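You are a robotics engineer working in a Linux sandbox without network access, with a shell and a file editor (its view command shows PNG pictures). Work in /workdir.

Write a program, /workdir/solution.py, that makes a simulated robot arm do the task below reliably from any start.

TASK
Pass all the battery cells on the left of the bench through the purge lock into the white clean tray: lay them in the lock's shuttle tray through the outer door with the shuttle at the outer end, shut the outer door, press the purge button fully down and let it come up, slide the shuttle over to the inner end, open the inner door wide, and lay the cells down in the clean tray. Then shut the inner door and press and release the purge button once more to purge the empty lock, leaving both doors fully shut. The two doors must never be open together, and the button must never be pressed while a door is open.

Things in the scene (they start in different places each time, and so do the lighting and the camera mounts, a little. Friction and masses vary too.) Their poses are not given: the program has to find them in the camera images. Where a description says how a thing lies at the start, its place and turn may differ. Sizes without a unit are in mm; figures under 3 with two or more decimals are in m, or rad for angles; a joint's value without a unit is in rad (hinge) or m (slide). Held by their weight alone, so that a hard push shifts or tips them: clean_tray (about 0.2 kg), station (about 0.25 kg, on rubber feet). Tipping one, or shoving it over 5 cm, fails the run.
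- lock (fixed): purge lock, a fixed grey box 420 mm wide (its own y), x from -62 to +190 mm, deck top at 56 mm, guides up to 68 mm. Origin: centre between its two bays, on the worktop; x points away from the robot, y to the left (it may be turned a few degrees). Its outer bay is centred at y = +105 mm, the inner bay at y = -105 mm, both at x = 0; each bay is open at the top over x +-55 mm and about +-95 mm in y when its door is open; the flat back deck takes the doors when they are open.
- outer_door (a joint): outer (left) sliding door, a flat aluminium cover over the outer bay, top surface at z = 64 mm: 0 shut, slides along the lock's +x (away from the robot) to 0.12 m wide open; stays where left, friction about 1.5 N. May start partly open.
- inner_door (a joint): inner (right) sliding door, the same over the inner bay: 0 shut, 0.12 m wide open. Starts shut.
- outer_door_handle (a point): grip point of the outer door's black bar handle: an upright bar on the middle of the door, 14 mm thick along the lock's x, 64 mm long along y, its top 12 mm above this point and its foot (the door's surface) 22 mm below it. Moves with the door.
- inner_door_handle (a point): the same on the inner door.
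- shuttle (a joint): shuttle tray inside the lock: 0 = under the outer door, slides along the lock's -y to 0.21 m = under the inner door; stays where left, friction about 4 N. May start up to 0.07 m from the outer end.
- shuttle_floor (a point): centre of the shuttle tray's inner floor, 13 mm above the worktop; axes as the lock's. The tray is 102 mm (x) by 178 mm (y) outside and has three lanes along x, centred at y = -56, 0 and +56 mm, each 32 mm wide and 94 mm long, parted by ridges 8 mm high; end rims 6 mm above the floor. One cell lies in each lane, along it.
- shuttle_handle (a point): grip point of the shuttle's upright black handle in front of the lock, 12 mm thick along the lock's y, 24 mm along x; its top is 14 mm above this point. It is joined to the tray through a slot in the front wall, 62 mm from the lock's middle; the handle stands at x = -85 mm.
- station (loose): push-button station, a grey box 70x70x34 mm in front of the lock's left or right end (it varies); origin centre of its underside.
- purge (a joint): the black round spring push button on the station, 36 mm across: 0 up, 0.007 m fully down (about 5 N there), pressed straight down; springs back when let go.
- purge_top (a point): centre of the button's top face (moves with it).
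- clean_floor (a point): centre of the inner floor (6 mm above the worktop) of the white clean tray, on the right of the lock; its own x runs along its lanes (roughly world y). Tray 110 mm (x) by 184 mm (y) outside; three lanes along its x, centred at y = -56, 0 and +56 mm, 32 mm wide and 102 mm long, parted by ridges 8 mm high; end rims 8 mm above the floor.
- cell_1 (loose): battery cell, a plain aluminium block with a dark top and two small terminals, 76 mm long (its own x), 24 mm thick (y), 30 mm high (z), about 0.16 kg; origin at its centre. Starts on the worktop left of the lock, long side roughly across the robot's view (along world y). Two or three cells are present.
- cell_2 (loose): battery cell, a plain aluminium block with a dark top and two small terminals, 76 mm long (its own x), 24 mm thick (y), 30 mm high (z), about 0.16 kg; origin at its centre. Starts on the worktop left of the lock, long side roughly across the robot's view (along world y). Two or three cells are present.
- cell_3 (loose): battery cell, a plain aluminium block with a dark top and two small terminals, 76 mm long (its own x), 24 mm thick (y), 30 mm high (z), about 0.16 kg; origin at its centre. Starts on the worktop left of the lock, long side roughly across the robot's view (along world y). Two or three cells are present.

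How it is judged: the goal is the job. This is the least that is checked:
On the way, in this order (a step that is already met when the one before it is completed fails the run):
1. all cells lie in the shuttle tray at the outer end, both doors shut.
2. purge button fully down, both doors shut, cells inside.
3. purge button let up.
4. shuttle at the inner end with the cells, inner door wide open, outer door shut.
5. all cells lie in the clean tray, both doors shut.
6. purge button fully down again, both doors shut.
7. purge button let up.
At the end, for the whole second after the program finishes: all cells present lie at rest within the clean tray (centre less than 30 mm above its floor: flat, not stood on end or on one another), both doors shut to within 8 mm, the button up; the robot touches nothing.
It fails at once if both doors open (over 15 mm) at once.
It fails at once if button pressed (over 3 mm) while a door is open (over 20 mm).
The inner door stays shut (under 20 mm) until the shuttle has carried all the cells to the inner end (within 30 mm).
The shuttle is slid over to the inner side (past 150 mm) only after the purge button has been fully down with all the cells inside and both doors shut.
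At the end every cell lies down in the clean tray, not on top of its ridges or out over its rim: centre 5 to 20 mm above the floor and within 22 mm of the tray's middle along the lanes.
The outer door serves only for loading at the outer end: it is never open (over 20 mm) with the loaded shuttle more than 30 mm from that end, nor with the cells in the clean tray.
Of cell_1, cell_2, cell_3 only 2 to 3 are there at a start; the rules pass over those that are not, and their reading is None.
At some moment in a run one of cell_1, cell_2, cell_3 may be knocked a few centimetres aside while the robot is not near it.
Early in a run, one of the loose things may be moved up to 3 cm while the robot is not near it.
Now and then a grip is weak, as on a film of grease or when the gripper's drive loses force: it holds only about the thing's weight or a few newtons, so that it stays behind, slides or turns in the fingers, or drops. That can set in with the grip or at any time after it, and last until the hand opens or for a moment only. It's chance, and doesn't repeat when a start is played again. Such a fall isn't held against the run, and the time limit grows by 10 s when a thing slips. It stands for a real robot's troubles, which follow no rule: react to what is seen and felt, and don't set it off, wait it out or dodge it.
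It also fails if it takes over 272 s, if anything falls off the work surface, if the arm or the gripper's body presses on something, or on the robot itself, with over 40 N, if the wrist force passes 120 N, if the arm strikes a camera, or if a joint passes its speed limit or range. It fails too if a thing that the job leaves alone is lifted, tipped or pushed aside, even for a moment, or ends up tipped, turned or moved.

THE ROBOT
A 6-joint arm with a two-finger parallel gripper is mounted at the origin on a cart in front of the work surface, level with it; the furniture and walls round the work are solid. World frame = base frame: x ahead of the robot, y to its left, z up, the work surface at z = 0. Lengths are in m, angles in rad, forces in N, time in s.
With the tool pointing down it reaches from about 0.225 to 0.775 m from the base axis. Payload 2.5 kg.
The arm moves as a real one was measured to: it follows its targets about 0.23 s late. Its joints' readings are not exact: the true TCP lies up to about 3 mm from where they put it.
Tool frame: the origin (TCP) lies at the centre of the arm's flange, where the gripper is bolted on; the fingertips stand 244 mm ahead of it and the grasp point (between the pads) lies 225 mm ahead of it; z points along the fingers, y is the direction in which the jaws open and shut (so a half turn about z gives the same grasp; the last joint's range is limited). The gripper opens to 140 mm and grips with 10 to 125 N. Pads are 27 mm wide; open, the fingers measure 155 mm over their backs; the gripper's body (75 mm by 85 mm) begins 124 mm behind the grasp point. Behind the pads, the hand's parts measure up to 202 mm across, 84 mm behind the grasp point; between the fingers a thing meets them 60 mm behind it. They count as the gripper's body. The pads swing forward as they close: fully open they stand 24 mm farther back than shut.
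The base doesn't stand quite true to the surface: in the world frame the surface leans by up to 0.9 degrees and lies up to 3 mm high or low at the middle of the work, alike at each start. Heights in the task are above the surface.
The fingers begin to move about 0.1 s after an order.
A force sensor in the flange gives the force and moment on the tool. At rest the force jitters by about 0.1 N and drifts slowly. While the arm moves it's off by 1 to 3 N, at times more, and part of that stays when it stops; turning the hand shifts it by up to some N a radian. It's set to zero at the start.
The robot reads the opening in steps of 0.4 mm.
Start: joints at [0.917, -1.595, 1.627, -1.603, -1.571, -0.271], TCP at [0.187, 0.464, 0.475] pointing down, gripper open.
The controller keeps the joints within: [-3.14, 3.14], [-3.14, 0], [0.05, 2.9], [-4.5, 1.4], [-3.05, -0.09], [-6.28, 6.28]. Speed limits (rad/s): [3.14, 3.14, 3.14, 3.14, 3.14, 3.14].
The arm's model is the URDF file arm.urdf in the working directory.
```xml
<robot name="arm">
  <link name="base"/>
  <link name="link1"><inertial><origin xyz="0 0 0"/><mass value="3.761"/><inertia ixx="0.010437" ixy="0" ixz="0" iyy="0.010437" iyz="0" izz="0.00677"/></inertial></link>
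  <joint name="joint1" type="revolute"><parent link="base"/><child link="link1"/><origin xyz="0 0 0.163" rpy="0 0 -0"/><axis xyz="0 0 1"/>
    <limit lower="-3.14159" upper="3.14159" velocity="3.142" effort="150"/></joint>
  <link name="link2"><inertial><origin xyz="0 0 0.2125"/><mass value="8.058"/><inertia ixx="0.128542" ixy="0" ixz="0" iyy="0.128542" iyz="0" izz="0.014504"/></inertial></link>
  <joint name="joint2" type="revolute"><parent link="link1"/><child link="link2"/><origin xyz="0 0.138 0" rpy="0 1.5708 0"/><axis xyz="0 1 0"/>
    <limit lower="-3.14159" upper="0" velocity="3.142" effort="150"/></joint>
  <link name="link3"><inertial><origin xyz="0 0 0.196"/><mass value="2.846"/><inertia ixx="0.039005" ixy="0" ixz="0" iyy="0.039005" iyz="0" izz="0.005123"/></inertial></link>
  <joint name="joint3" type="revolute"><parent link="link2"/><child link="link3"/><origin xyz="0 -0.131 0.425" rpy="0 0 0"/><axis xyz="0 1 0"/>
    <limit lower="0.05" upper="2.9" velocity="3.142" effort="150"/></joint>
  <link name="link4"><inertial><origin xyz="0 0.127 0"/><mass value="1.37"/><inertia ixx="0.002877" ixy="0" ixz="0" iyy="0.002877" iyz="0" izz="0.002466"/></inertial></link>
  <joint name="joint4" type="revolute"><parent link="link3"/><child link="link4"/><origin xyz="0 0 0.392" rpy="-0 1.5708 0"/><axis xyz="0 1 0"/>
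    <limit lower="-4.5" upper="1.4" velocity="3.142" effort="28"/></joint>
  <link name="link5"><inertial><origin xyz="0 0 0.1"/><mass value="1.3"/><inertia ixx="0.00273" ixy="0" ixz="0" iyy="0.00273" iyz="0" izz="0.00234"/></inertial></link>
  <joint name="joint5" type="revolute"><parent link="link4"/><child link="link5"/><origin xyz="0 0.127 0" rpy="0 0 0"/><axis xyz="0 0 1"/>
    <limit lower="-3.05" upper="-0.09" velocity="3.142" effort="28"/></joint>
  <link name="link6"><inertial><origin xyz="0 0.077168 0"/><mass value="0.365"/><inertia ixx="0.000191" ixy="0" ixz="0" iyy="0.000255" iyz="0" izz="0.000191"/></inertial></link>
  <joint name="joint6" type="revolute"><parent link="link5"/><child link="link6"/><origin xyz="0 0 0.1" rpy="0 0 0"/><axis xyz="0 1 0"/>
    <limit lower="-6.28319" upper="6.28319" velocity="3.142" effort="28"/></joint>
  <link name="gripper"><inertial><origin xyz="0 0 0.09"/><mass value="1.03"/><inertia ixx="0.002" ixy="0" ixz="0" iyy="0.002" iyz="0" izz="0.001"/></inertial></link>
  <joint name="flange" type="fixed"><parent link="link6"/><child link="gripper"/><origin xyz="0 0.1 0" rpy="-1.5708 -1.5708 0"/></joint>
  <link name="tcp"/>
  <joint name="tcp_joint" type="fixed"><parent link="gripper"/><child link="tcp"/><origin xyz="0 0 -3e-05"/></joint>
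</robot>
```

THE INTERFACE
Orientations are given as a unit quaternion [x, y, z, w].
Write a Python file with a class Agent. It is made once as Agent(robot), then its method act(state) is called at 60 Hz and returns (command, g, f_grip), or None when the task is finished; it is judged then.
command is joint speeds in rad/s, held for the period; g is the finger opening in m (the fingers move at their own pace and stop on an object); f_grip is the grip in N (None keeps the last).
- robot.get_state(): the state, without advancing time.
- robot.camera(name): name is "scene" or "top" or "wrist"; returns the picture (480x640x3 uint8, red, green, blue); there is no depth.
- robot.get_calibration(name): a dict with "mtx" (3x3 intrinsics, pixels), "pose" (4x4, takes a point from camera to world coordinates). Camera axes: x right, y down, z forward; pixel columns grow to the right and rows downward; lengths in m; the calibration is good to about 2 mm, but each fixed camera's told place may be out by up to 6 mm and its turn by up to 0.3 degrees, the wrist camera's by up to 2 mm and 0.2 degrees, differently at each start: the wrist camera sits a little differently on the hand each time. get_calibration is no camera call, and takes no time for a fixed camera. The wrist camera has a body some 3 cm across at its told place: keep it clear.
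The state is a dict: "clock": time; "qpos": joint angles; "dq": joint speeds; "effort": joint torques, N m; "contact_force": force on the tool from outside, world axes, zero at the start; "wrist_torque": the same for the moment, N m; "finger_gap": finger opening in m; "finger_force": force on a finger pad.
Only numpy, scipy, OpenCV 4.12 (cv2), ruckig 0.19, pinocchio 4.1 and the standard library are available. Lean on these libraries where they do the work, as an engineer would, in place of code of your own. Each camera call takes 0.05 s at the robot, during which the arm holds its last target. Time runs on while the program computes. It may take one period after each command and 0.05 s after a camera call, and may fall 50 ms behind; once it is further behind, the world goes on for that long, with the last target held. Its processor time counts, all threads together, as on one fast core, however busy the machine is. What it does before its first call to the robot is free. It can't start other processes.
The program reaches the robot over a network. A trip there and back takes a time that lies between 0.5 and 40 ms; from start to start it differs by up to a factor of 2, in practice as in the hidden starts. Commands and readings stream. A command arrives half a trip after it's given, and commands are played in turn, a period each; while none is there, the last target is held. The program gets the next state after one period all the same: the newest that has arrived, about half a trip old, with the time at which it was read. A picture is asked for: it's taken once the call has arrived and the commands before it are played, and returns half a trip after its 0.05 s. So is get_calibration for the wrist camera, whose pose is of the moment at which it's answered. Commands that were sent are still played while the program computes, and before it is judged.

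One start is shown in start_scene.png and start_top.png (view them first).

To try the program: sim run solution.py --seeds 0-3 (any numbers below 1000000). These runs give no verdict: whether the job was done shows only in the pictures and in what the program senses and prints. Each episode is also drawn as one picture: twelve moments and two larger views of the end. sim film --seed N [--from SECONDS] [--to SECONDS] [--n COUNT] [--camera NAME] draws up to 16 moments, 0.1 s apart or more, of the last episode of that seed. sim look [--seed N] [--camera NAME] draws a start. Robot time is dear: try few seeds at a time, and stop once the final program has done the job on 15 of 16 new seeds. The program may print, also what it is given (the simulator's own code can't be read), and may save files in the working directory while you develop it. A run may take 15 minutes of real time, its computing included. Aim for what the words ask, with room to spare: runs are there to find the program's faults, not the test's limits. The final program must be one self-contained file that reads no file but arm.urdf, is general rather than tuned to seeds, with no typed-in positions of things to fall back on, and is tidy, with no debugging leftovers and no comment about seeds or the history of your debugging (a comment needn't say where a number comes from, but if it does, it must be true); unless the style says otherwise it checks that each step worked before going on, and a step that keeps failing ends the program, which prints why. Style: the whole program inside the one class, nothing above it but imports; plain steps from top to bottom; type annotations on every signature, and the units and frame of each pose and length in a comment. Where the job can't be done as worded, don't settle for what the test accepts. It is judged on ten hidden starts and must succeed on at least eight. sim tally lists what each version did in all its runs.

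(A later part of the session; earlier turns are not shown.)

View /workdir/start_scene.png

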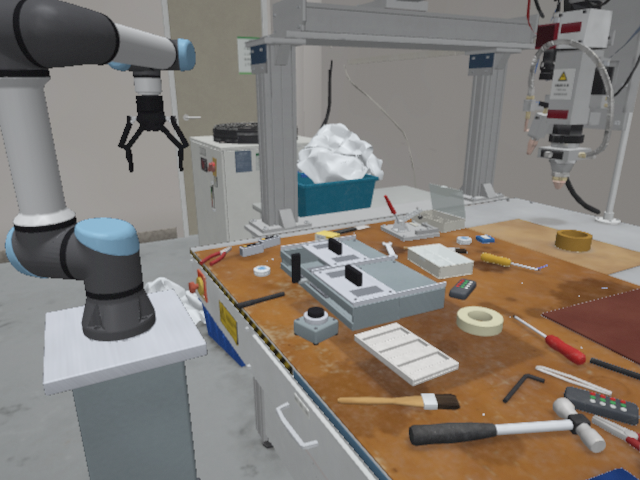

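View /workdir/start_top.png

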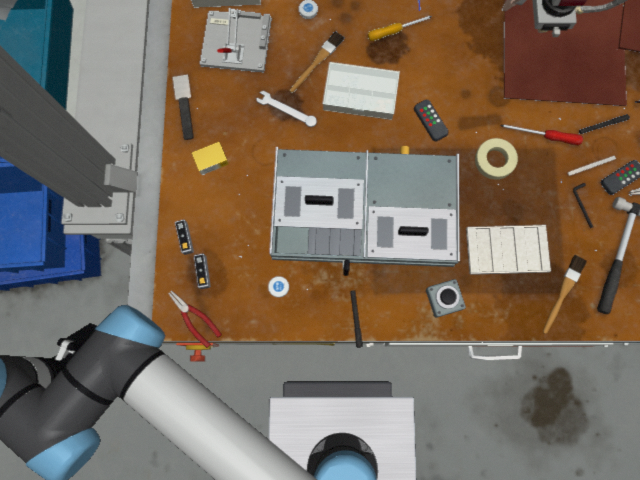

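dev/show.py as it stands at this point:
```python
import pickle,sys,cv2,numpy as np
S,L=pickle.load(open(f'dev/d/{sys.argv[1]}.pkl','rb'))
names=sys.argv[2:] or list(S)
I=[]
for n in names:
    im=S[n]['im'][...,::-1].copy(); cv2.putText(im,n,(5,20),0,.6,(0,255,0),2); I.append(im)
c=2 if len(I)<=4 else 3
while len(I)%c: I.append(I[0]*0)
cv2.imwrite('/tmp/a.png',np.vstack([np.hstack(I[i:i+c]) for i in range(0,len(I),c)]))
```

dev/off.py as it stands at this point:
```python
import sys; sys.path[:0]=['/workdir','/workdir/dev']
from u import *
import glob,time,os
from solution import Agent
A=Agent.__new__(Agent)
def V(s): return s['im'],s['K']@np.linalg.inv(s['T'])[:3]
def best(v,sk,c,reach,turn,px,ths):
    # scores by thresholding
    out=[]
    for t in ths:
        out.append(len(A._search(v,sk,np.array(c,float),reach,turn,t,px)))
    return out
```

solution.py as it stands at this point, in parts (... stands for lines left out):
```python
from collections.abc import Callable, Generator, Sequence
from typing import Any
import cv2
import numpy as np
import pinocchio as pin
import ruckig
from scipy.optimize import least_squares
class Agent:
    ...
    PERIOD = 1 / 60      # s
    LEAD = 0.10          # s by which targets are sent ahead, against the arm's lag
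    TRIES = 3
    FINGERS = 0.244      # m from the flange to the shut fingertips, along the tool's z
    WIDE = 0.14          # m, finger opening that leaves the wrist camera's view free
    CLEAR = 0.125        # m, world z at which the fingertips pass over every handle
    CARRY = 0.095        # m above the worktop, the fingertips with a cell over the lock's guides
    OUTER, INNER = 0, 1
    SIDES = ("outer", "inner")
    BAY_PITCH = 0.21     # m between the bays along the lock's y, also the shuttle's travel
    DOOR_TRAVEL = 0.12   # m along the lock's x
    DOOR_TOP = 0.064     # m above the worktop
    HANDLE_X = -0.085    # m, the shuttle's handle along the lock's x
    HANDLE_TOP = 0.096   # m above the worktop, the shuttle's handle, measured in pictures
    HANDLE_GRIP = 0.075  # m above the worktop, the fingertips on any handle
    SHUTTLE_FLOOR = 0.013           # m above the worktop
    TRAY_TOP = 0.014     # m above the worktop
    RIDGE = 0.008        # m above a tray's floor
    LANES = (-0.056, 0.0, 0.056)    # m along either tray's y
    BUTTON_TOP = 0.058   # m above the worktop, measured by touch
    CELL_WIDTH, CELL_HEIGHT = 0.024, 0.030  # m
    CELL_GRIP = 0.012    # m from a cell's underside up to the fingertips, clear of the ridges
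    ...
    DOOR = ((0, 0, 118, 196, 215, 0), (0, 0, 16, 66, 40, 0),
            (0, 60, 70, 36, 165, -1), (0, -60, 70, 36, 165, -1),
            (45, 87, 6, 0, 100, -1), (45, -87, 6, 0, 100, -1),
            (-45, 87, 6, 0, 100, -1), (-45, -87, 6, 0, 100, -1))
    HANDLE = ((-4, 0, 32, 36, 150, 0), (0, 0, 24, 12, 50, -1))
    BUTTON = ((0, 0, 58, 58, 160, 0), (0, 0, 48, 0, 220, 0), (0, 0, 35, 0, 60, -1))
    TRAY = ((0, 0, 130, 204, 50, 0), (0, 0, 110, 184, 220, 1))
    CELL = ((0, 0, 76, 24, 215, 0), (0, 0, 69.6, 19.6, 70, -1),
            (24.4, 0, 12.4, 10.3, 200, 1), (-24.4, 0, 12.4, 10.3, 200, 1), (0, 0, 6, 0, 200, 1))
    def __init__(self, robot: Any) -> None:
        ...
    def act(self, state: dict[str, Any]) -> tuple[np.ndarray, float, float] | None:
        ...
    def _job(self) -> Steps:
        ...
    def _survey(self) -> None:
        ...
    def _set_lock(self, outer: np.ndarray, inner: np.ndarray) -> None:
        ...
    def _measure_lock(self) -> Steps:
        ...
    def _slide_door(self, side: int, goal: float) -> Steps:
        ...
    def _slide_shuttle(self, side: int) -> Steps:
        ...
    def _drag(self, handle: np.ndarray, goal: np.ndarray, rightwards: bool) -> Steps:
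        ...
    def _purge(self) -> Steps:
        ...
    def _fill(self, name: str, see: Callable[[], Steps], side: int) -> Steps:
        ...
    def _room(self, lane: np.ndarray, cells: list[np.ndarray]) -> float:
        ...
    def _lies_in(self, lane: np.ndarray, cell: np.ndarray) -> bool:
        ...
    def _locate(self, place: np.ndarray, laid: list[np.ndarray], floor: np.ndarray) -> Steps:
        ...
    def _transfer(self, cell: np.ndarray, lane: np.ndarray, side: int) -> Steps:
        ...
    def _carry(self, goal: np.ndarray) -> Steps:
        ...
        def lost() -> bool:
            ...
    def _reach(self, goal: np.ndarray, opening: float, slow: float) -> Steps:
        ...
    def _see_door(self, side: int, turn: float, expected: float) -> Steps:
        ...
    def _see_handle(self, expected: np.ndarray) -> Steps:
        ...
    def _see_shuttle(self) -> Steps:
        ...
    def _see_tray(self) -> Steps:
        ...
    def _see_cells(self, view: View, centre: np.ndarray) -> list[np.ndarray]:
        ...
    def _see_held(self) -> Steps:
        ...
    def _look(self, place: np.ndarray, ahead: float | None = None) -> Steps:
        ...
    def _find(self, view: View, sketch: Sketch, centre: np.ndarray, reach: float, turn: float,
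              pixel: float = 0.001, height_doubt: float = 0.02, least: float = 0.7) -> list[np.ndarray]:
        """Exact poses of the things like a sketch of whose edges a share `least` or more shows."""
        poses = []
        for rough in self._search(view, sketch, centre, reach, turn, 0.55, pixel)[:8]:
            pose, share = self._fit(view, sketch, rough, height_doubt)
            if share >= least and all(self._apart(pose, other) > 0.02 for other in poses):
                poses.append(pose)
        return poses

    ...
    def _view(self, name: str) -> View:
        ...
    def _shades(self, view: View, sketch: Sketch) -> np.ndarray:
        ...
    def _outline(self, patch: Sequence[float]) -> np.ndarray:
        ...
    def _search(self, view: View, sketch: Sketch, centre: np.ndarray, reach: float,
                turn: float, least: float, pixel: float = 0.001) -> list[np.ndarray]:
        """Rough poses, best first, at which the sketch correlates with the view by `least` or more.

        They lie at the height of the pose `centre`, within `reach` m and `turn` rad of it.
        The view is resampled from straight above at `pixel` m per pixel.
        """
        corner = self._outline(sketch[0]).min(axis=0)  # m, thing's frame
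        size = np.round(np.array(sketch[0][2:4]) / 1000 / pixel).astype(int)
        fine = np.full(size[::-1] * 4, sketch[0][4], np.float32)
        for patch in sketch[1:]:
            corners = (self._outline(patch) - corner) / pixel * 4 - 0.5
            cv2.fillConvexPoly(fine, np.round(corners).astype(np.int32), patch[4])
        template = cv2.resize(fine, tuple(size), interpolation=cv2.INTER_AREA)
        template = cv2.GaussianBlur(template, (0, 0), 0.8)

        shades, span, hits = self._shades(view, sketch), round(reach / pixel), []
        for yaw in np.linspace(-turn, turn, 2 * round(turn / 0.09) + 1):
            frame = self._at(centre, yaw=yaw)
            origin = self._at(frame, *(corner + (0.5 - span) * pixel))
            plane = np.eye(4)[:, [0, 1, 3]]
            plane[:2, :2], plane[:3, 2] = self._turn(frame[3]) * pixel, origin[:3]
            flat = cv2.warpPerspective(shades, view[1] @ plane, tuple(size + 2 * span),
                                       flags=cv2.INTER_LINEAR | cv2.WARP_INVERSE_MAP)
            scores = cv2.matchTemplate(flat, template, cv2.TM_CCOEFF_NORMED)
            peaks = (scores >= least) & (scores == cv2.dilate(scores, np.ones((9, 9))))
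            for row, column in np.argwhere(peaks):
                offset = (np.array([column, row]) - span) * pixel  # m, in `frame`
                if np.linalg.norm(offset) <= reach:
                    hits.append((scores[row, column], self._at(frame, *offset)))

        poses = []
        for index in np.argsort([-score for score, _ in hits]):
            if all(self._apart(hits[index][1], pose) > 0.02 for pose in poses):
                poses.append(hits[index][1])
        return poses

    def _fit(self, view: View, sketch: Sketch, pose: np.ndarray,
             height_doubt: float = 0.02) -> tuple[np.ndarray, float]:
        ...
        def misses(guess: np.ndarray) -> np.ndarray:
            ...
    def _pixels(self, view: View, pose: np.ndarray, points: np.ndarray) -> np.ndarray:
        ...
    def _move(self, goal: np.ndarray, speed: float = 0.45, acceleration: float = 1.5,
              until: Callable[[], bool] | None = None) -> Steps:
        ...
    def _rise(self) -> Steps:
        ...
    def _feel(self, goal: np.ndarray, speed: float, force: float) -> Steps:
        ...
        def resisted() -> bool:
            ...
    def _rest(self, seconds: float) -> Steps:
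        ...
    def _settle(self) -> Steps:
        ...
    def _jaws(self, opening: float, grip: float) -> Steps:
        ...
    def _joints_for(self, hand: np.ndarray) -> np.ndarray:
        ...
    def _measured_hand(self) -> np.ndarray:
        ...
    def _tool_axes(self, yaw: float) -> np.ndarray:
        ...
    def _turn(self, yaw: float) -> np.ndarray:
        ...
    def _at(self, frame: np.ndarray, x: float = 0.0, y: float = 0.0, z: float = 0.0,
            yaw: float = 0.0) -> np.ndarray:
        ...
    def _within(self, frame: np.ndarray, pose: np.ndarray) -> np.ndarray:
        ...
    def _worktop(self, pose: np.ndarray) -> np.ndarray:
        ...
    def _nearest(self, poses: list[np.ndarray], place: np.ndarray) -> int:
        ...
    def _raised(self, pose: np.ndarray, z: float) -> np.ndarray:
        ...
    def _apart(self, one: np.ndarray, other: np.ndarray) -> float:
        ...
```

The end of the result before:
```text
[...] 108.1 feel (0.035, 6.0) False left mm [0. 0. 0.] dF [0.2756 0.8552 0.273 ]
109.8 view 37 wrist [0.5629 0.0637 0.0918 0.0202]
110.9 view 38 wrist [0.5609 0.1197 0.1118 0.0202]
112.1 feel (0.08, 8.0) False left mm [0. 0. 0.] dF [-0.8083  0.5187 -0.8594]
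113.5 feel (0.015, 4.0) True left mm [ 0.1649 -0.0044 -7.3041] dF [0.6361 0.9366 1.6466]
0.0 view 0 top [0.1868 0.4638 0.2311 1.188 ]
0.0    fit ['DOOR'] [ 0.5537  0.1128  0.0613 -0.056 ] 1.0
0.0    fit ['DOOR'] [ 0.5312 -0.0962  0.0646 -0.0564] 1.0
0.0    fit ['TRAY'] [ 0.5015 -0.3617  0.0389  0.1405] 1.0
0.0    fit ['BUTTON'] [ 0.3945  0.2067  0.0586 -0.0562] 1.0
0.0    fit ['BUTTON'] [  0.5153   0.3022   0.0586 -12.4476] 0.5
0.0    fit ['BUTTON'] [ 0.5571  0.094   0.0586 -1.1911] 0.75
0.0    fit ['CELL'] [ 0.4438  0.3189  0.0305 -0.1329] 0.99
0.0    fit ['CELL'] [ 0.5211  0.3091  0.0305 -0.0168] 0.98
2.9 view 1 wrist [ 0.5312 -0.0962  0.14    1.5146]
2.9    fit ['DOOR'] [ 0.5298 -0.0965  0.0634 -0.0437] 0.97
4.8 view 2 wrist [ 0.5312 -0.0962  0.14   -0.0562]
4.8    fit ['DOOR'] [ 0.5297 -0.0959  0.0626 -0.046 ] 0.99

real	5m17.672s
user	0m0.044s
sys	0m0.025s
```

```bash
cd /workdir; python dev/show.py r40920 4 5 7 11 15 19 23 37 38
```

View /tmp/a.png

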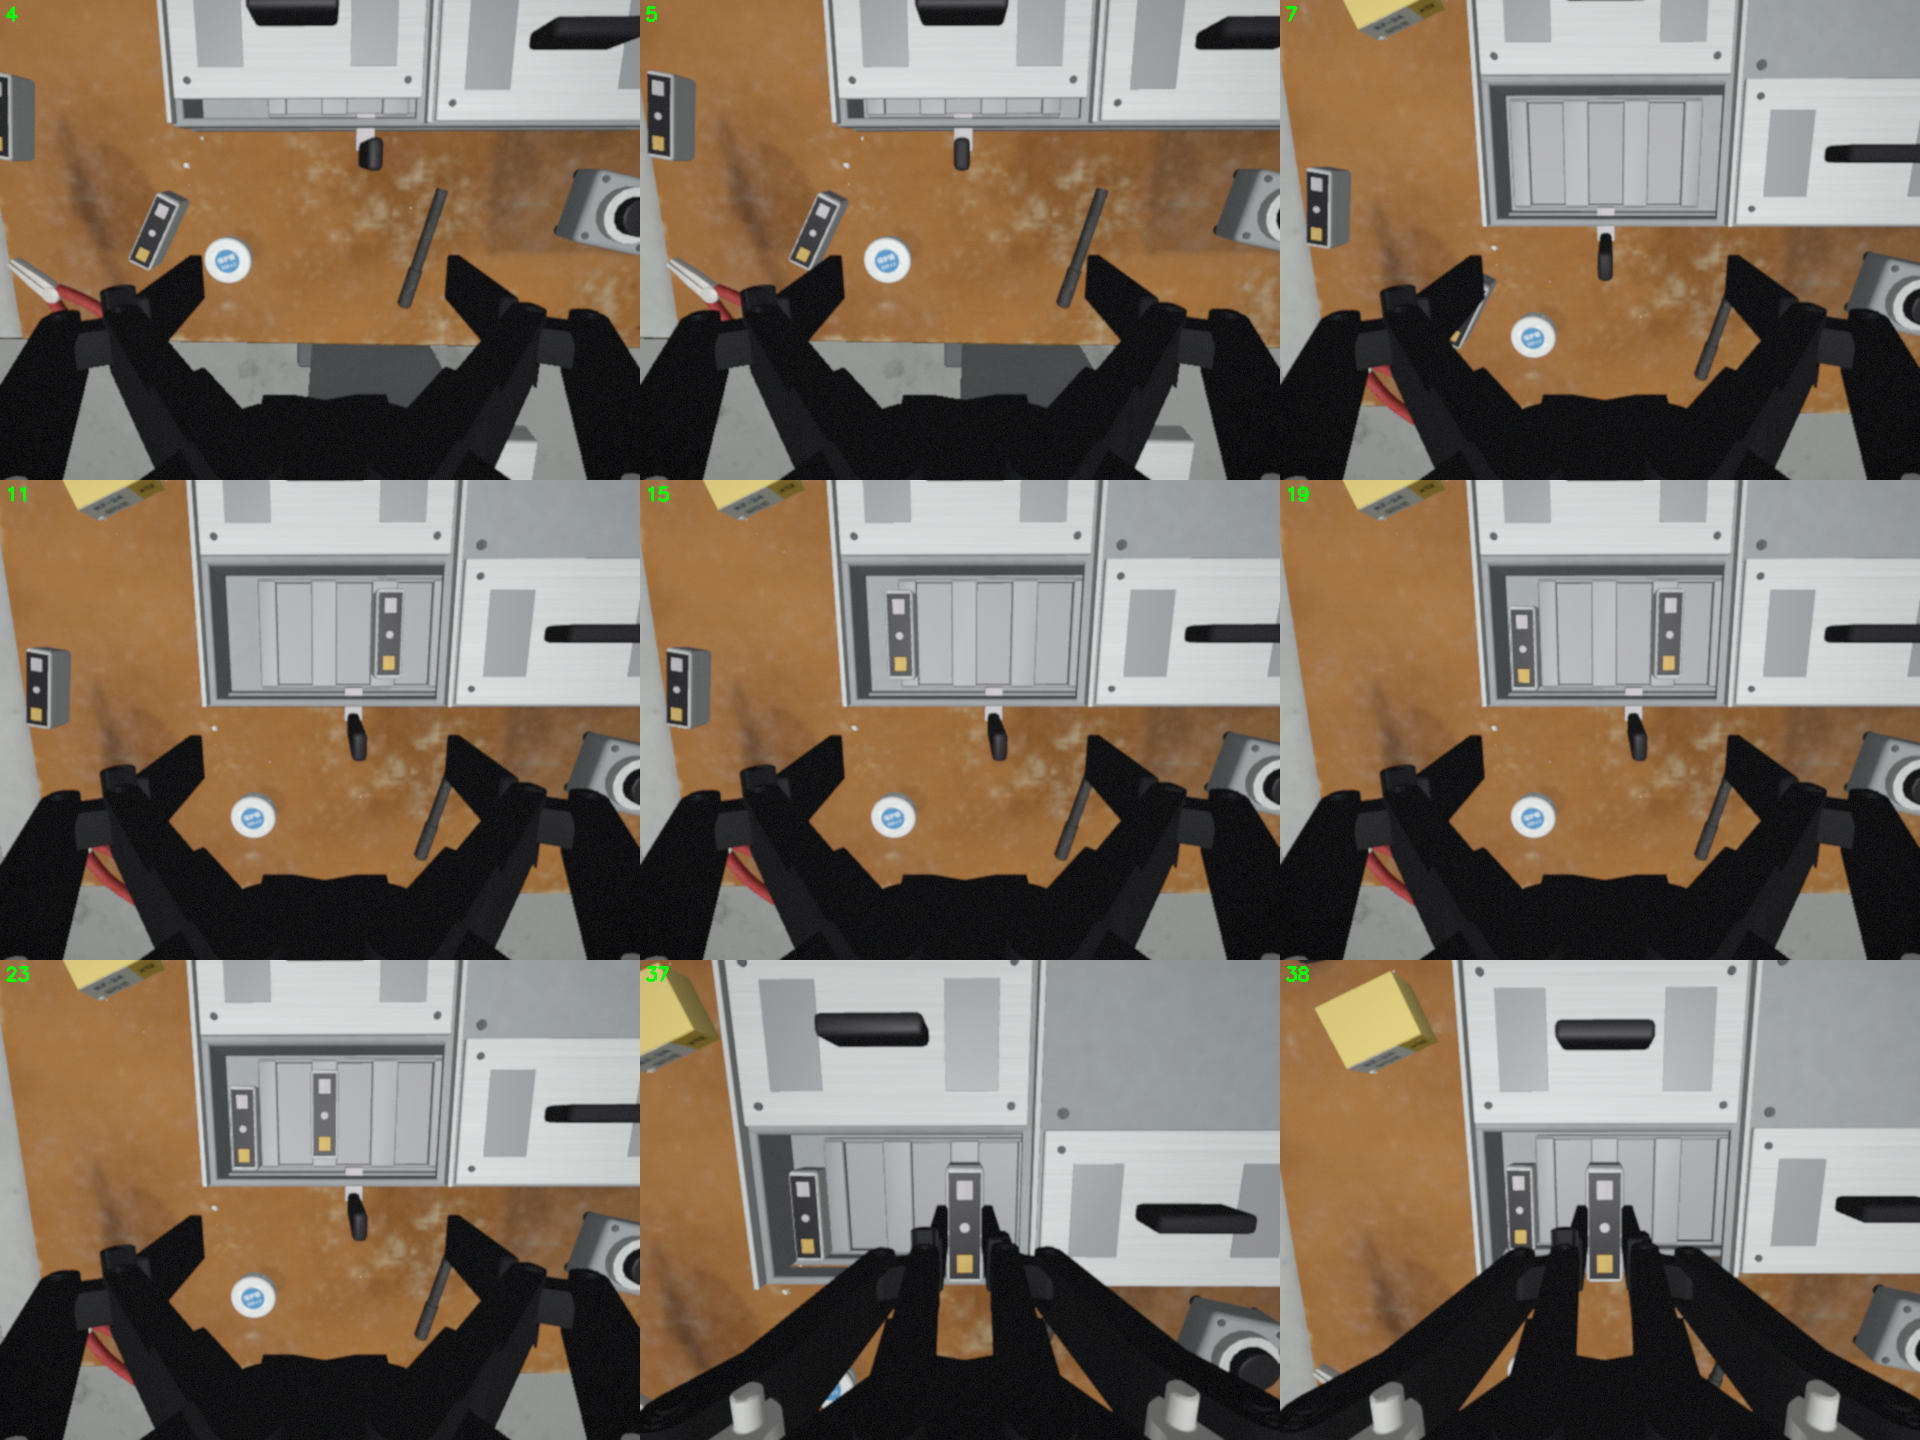

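```bash
cd /workdir; awk '$1>84' dev/d/r58226.txt | cut -c1-120; grep -h jaws dev/d/r*.txt | grep '(0.0,' | awk '{print $3,$4,$5,$6}' | sort | uniq -c; python - <<'E'
import sys; sys.path.insert(0,'dev')
from off import *
S,L=load('r40920')
for k in ['33','37','38']:
    s=S[k]; v=(s['im'],s['P']); seat=A._at(s['hand'],z=.018)
    print(k,[len(A._search(v,A.CELL,seat,.02,0,t)) for t in (.3,.4,.5,.6,.7,.8)],A._fit(v,A.CELL,seat))
for k in ['7','11','15']:
    s=S[k]; v=(s['im'],s['P']); c=np.array([.4772,.118,.0937,.02])
    for p in A._search(v,A.HANDLE,c,.05,0,.5): print(k,p,A._fit(v,A.HANDLE,p,.0005))
E
```

View /workdir/pics/film_23_1.png

```text
85.5 feel (0.15, 10.0) False left mm [0. 0. 0.] dF [-1.2075 -0.7521 -1.1359]
86.6 feel (0.035, 6.0) False left mm [0. 0. 0.] dF [0.6925 0.7997 1.1888]
87.3 jaws (0.0, 20.0) 0.013167 22.5 [-2.863   0.3637  1.3406]
88.7 feel (0.12, 20.0) False left mm [0. 0. 0.] dF [-0.2321 -1.239  -5.7666]
89.8 feel (0.01, 8.0) True left mm [ 7.5568 -0.0873  0.5188] dF [-8.3846 -0.5858  4.6838]
90.1 jaws (0.044, 20.0) 0.04389 0.0 [-3.063   0.416   0.0049]
91.4 view 22 wrist [ 0.6499 -0.1016  0.14    1.525 ]
91.4    fit ['DOOR'] [ 0.6499 -0.1019  0.0626 -0.0435] 0.97
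93.1 view 23 wrist [ 0.4334 -0.3713  0.14    0.1405]
93.1    fit ['TRAY'] [ 0.5055 -0.3696  0.0181  0.1505] 0.8
94.6 view 24 wrist [ 0.4515 -0.1503  0.14   -0.0458]
94.6    fit ['CELL'] [ 0.5291 -0.0943  0.0396 -0.0446] 1.0
94.6    fit ['CELL'] [ 0.5183 -0.1483  0.041  -0.0252] 1.0
96.5 feel (0.15, 10.0) False left mm [0. 0. 0.] dF [-0.2457  1.8294 -0.0571]
97.5 feel (0.035, 6.0) False left mm [0. 0. 0.] dF [ 0.508  -0.4361  1.7271]
98.1 jaws (0.0, 40.0) 0.021945 40.2 [ 5.9122 -5.5001  3.1324]
99.2 view 25 wrist [ 0.5183 -0.1483  0.0936 -0.0252]
99.2    fit ['CELL'] [ 0.5184 -0.1484  0.1122 -0.0239] 0.95
101.5 view 26 wrist [ 0.5138 -0.425   0.0936  0.1505]
101.5    fit ['CELL'] [ 0.5139 -0.425   0.1123  0.1519] 0.95
102.8 feel (0.08, 8.0) False left mm [0. 0. 0.] dF [-0.9262 -0.6406 -0.9329]
104.3 feel (0.015, 4.0) True left mm [ 0.0312 -0.0466 -4.8659] dF [ 0.8963 -0.1109  0.3365]
104.7 jaws (0.038, 20.0) 0.037905 0.0 [ 5.9148 -4.9159 -0.2033]
106.5 view 27 wrist [ 0.4375 -0.3799  0.14    0.1505]
106.5    fit ['TRAY'] [ 0.5057 -0.3702  0.0108  0.1528] 1.0
106.5    fit ['TRAY'] [ 0.5016 -0.3435  0.0155  0.1526] 0.59
106.5    fit ['CELL'] [ 0.5143 -0.4255  0.035   0.1529] 1.0
108.2 view 28 wrist [ 0.4622 -0.0964  0.14   -0.0458]
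108.2    fit ['CELL'] [ 0.5295 -0.0946  0.0411 -0.0437] 1.0
110.1 feel (0.15, 10.0) False left mm [0. 0. 0.] dF [-0.5548  0.3286 -0.4831]
111.1 feel (0.035, 6.0) False left mm [0. 0. 0.] dF [-0.3259  1.0441  1.2468]
111.7 jaws (0.0, 40.0) 0.021945 40.4 [ 5.7065 -6.084   3.0423]
112.8 view 29 wrist [ 0.5295 -0.0946  0.0936 -0.0437]
112.8    fit ['CELL'] [ 0.5295 -0.0947  0.1116 -0.0426] 0.95
115.2 view 30 wrist [ 0.5057 -0.3702  0.0936  0.1528]
115.2    fit ['CELL'] [ 0.5058 -0.3701  0.1117  0.1537] 0.95
116.5 feel (0.08, 8.0) False left mm [0. 0. 0.] dF [ 0.025  -0.2245  0.1934]
117.6 feel (0.015, 4.0) True left mm [  0.0912  -0.0947 -11.8281] dF [ 0.0155 -0.2183  0.9131]
118.0 jaws (0.038, 20.0) 0.037905 0.0 [ 5.8939 -4.2266  0.4351]
119.7 view 31 wrist [ 0.4377 -0.3806  0.14    0.1528]
119.7    fit ['TRAY'] [ 0.5057 -0.3702  0.0126  0.1522] 1.0
119.7    fit ['TRAY'] [ 0.5016 -0.3436  0.0147  0.1522] 0.59
119.7    fit ['CELL'] [ 0.5141 -0.4253  0.0364  0.1524] 1.0
119.7    fit ['CELL'] [ 0.5056 -0.3703  0.0346  0.1534] 1.0
121.8 feel (0.15, 10.0) False left mm [0. 0. 0.] dF [-1.2176  0.457  -0.5248]
122.9 feel (0.035, 6.0) False left mm [0. 0. 0.] dF [0.1713 0.1901 1.1007]
123.6 jaws (0.0, 20.0) 0.013167 22.2 [-2.4695  0.9058  1.2564]
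125.0 feel (0.12, 20.0) False left mm [0. 0. 0.] dF [1.4744 2.8234 2.4946]
126.0 feel (0.01, 8.0) True left mm [-7.7579  0.1424 -0.7295] dF [ 8.0014 -2.1459 -2.0412]
126.4 jaws (0.044, 20.0) 0.04389 0.0 [-2.5248  0.1473 -0.1102]
127.6 view 32 wrist [ 0.53   -0.0961  0.14    1.525 ]
127.6    fit ['DOOR'] [ 0.53   -0.096   0.0636 -0.0439] 0.97
129.4 view 33 wrist [ 0.4377 -0.3806  0.14    0.1522]
129.4    fit ['TRAY'] [ 0.5058 -0.3703  0.0114  0.153 ] 1.0
129.4    fit ['TRAY'] [ 0.5016 -0.3435  0.0133  0.1534] 0.6
129.4    fit ['CELL'] [ 0.5056 -0.3704  0.0352  0.1527] 1.0
129.4    fit ['CELL'] [ 0.5142 -0.4255  0.0354  0.153 ] 1.0
131.9 view 34 wrist [ 0.324   0.212   0.14   -0.0458]
131.9    fit ['BUTTON'] [ 0.3927  0.2089  0.054  -0.6014] 1.0
133.5 feel (0.15, 10.0) False left mm [0. 0. 0.] dF [-0.9196 -0.2529 -1.2768]
135.0 feel (0.01, 2.0) True left mm [-0.068  -0.0064 -4.838 ] dF [-0.2437 -0.1674  1.4153]
136.4 feel (0.007, 9.0) True left mm [-0.1073  0.0002 -8.3112] dF [-3.6716 -0.9545  6.9997]
140.0 view 35 wrist [ 0.4378 -0.3807  0.14    0.153 ]
140.0    fit ['TRAY'] [ 0.5057 -0.3703  0.012   0.1536] 1.0
140.0    fit ['TRAY'] [ 0.5016 -0.3436  0.0144  0.1538] 0.6
140.0    fit ['CELL'] [ 0.5143 -0.4254  0.0355  0.1529] 1.0
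140.0    fit ['CELL'] [ 0.5056 -0.3704  0.0357  0.1528] 1.0
      2 (0.0, 20.0) 0.011172 21.5
      2 (0.0, 20.0) 0.011172 21.6
      1 (0.0, 20.0) 0.011172 21.8
      2 (0.0, 20.0) 0.011172 21.9
      1 (0.0, 20.0) 0.013167 21.7
      3 (0.0, 20.0) 0.013167 22.0
      2 (0.0, 20.0) 0.013167 22.2
      2 (0.0, 20.0) 0.013167 22.3
      1 (0.0, 20.0) 0.013167 22.4
      1 (0.0, 20.0) 0.013167 22.5
      1 (0.0, 20.0) 0.013167 22.8
      1 (0.0, 20.0) 0.013167 22.9
      5 (0.0, 40.0) 0.021945 40.2
      3 (0.0, 40.0) 0.021945 40.3
      2 (0.0, 40.0) 0.021945 40.4
      1 (0.0, 40.0) 0.021945 40.5
      1 (0.0, 40.0) 0.021945 41.4
      1 (0.0, 40.0) 0.021945 41.7
      3 (0.0, 40.0) 0.021945 41.8
      1 (0.0, 40.0) 0.021945 42.0
      2 (0.0, 40.0) 0.021945 42.1
      2 (0.0, 40.0) 0.021945 42.2
33 [1, 1, 1, 1, 1, 1] (array([0.5614, 0.1196, 0.1103, 0.02  ]), np.float64(0.9523809523809523))
37 [1, 1, 0, 0, 0, 0] (array([0.5627, 0.0636, 0.0981, 0.0199]), np.float64(0.9523809523809523))
38 [1, 1, 0, 0, 0, 0] (array([0.5607, 0.1195, 0.1182, 0.02  ]), np.float64(0.9523809523809523))
7 [0.4772 0.118  0.0937 0.02  ] (array([0.477 , 0.1175, 0.0937, 0.0228]), np.float64(0.85))
11 [0.4777 0.092  0.0937 0.02  ] (array([0.4772, 0.0919, 0.0937, 0.2098]), np.float64(0.65))
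15 [0.4777 0.092  0.0937 0.02  ] (array([0.4781, 0.0914, 0.0937, 0.1992]), np.float64(0.65))
```

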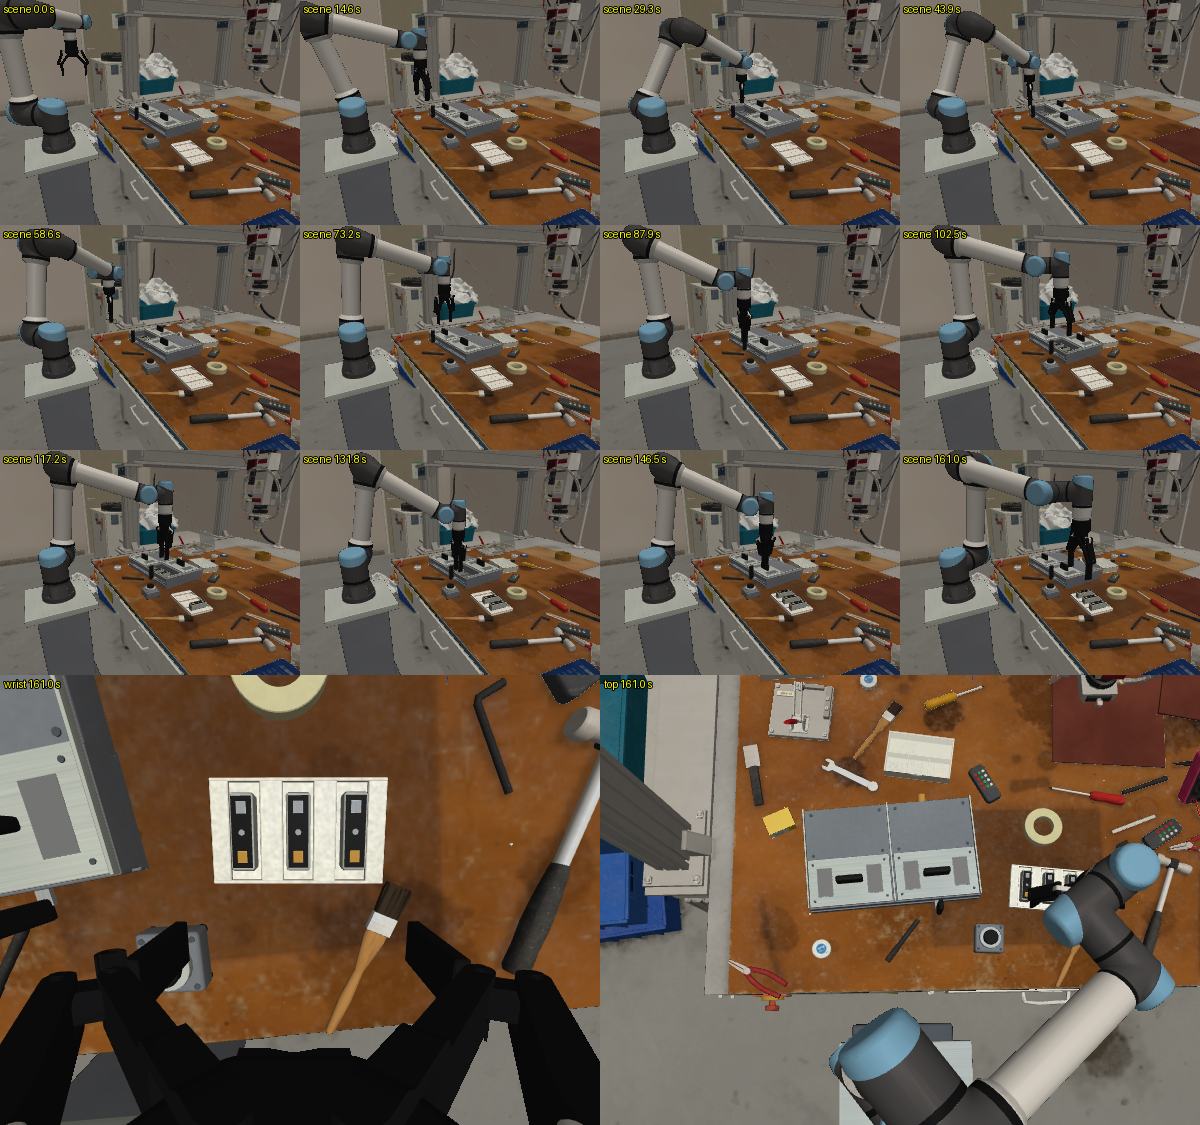

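```bash
cd /workdir; awk '$1>24 && $1<60' dev/d/r58226.txt | grep -v jaws | cut -c1-110; python - <<'E'
import sys; sys.path.insert(0,'dev')
from off import *
import inspect,textwrap,solution
src=textwrap.dedent(inspect.getsource(Agent._search))
S,L=load('r40920')
for sg in (0,1.2,2,3):
    t=src.replace('View,','object,').replace('Sketch,','object,').replace('(0, 0), 0.8)',f'(0, 0), {max(sg,.8)})').replace('poses.append(hits[index][1])','poses.append(hits[index][1]); sc.append(hits[index][0])').replace('poses = []','poses = []; sc=[]').replace('return poses','return poses,sc')
    if sg: t=t.replace('scores = cv2.match',f'flat=cv2.GaussianBlur(flat,(0,0),{sg*.8}); scores = cv2.match')
    ns=dict(np=np,cv2=cv2); exec(t,ns)
    for k,c in [('23',[.5616,.1197,.046,.02]),('16',[.5077,.393,.0235,0])]:
        s=S[k]; v=(s['im'],s['P']); out=[]
        for dz in (-.03,-.02,-.01,0,.01,.02,.03):
            c2=np.array(c)+[0,0,dz,0]; P,sc=ns['_search'](A,v,A.CELL,c2,.13,1.57,.2)
            i=[j for j,p in enumerate(P) if A._apart(p,c2)<.008]
            out.append((i[0],round(float(sc[i[0]]),2),round(float(A._fit(v,A.CELL,P[i[0]])[1]),2)) if i else None)
        print(sg,k,out)
E
```

```text
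24.9 view 8 wrist [ 0.4524  0.3123  0.14   -0.0458]
24.9    fit ['CELL'] [ 0.4405  0.321   0.0246 -0.1208] 1.0
24.9    fit ['CELL'] [ 0.5185  0.3121  0.0242 -0.0023] 1.0
26.8 feel (0.15, 10.0) False left mm [0. 0. 0.] dF [-0.5677 -0.9999 -0.9083]
27.8 feel (0.035, 6.0) False left mm [0. 0. 0.] dF [0.1597 0.3674 1.0759]
29.7 view 9 wrist [ 0.5185  0.3121  0.0918 -0.0023]
29.7    fit ['CELL'] [ 0.518   0.3119  0.1103 -0.0011] 0.95
32.3 view 10 wrist [ 0.5374  0.054   0.0918 -0.0458]
32.3    fit ['CELL'] [ 0.537   0.0539  0.1106 -0.0439] 0.95
33.6 feel (0.08, 8.0) False left mm [0. 0. 0.] dF [-0.3927 -0.8977 -0.0555]
34.9 feel (0.015, 4.0) True left mm [ 0.0426 -0.0135 -8.4107] dF [-0.4288  1.0771  0.7603]
37.0 view 11 wrist [ 0.4707  0.1131  0.14   -0.0458]
37.0    fit ['CELL'] [ 0.5381  0.0544  0.0401 -0.0438] 1.0
38.5 view 12 wrist [ 0.3751  0.3221  0.14   -0.0458]
38.5    fit ['CELL'] [ 0.4409  0.3215  0.0246 -0.1222] 1.0
40.4 feel (0.15, 10.0) False left mm [0. 0. 0.] dF [-1.1384  0.3079  0.056 ]
41.4 feel (0.035, 6.0) False left mm [0. 0. 0.] dF [0.6674 0.0446 0.2966]
44.6 view 13 wrist [ 0.4707  0.1131  0.14   -0.0458]
44.6    fit ['CELL'] [ 0.5382  0.0542  0.0394 -0.0444] 1.0
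46.1 view 14 wrist [ 0.3722  0.3247  0.14   -0.0458]
46.1    fit ['CELL'] [ 0.4411  0.3224  0.0247 -0.1206] 1.0
48.0 feel (0.15, 10.0) False left mm [0. 0. 0.] dF [-0.9267 -0.4486 -0.8584]
49.0 feel (0.035, 6.0) False left mm [0. 0. 0.] dF [ 0.4048 -0.6218  0.1666]
50.9 view 15 wrist [ 0.4411  0.3224  0.0918 -0.1206]
50.9    fit ['CELL'] [ 0.4404  0.3223  0.11   -0.1192] 0.95
53.6 view 16 wrist [ 0.5401  0.1099  0.0918 -0.0458]
53.6    fit ['CELL'] [ 0.5395  0.1099  0.1102 -0.0439] 0.96
54.8 feel (0.08, 8.0) False left mm [0. 0. 0.] dF [-0.1931 -0.471   0.0245]
56.2 feel (0.015, 4.0) True left mm [ 0.1042 -0.0076 -7.6429] dF [-0.6144 -0.1874  0.3597]
58.2 view 17 wrist [ 0.4707  0.1131  0.14   -0.0458]
58.2    fit ['CELL'] [ 0.5405  0.1103  0.0391 -0.0447] 1.0
58.2    fit ['CELL'] [ 0.5298  0.0564  0.0393 -0.0247] 1.0
0 23 [(1, 0.68, 1.0), (1, 0.81, 1.0), (0, 0.92, 1.0), (0, 0.95, 1.0), (0, 0.89, 1.0), (0, 0.79, 1.0), (0, 0.7, 1.0)]
0 16 [(0, 0.64, 1.0), (0, 0.75, 1.0), (0, 0.85, 1.0), (0, 0.87, 1.0), (0, 0.81, 1.0), (0, 0.7, 1.0), (0, 0.63, 1.0)]
1.2 23 [(1, 0.69, 1.0), (1, 0.82, 1.0), (0, 0.93, 1.0), (0, 0.97, 1.0), (0, 0.94, 1.0), (0, 0.86, 1.0), (1, 0.78, 1.0)]
1.2 16 [(0, 0.67, 1.0), (0, 0.78, 1.0), (0, 0.87, 1.0), (0, 0.9, 1.0), (0, 0.86, 1.0), (0, 0.78, 1.0), (0, 0.71, 1.0)]
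2 23 [(1, 0.74, 1.0), (1, 0.85, 1.0), (0, 0.93, 1.0), (0, 0.97, 1.0), (0, 0.96, 1.0), (0, 0.92, 1.0), (0, 0.85, 1.0)]
2 16 [(0, 0.73, 1.0), (0, 0.82, 1.0), (0, 0.89, 1.0), (0, 0.93, 1.0), (0, 0.92, 1.0), (0, 0.87, 1.0), (0, 0.83, 1.0)]
3 23 [(1, 0.8, 1.0), (1, 0.87, 1.0), (0, 0.92, 1.0), (0, 0.94, 1.0), (0, 0.94, 1.0), (0, 0.92, 1.0), (0, 0.87, 1.0)]
3 16 [(0, 0.8, 1.0), (0, 0.85, 1.0), (0, 0.9, 1.0), (0, 0.93, 1.0), (0, 0.93, 1.0), (0, 0.92, 1.0), (0, 0.89, 1.0)]
```

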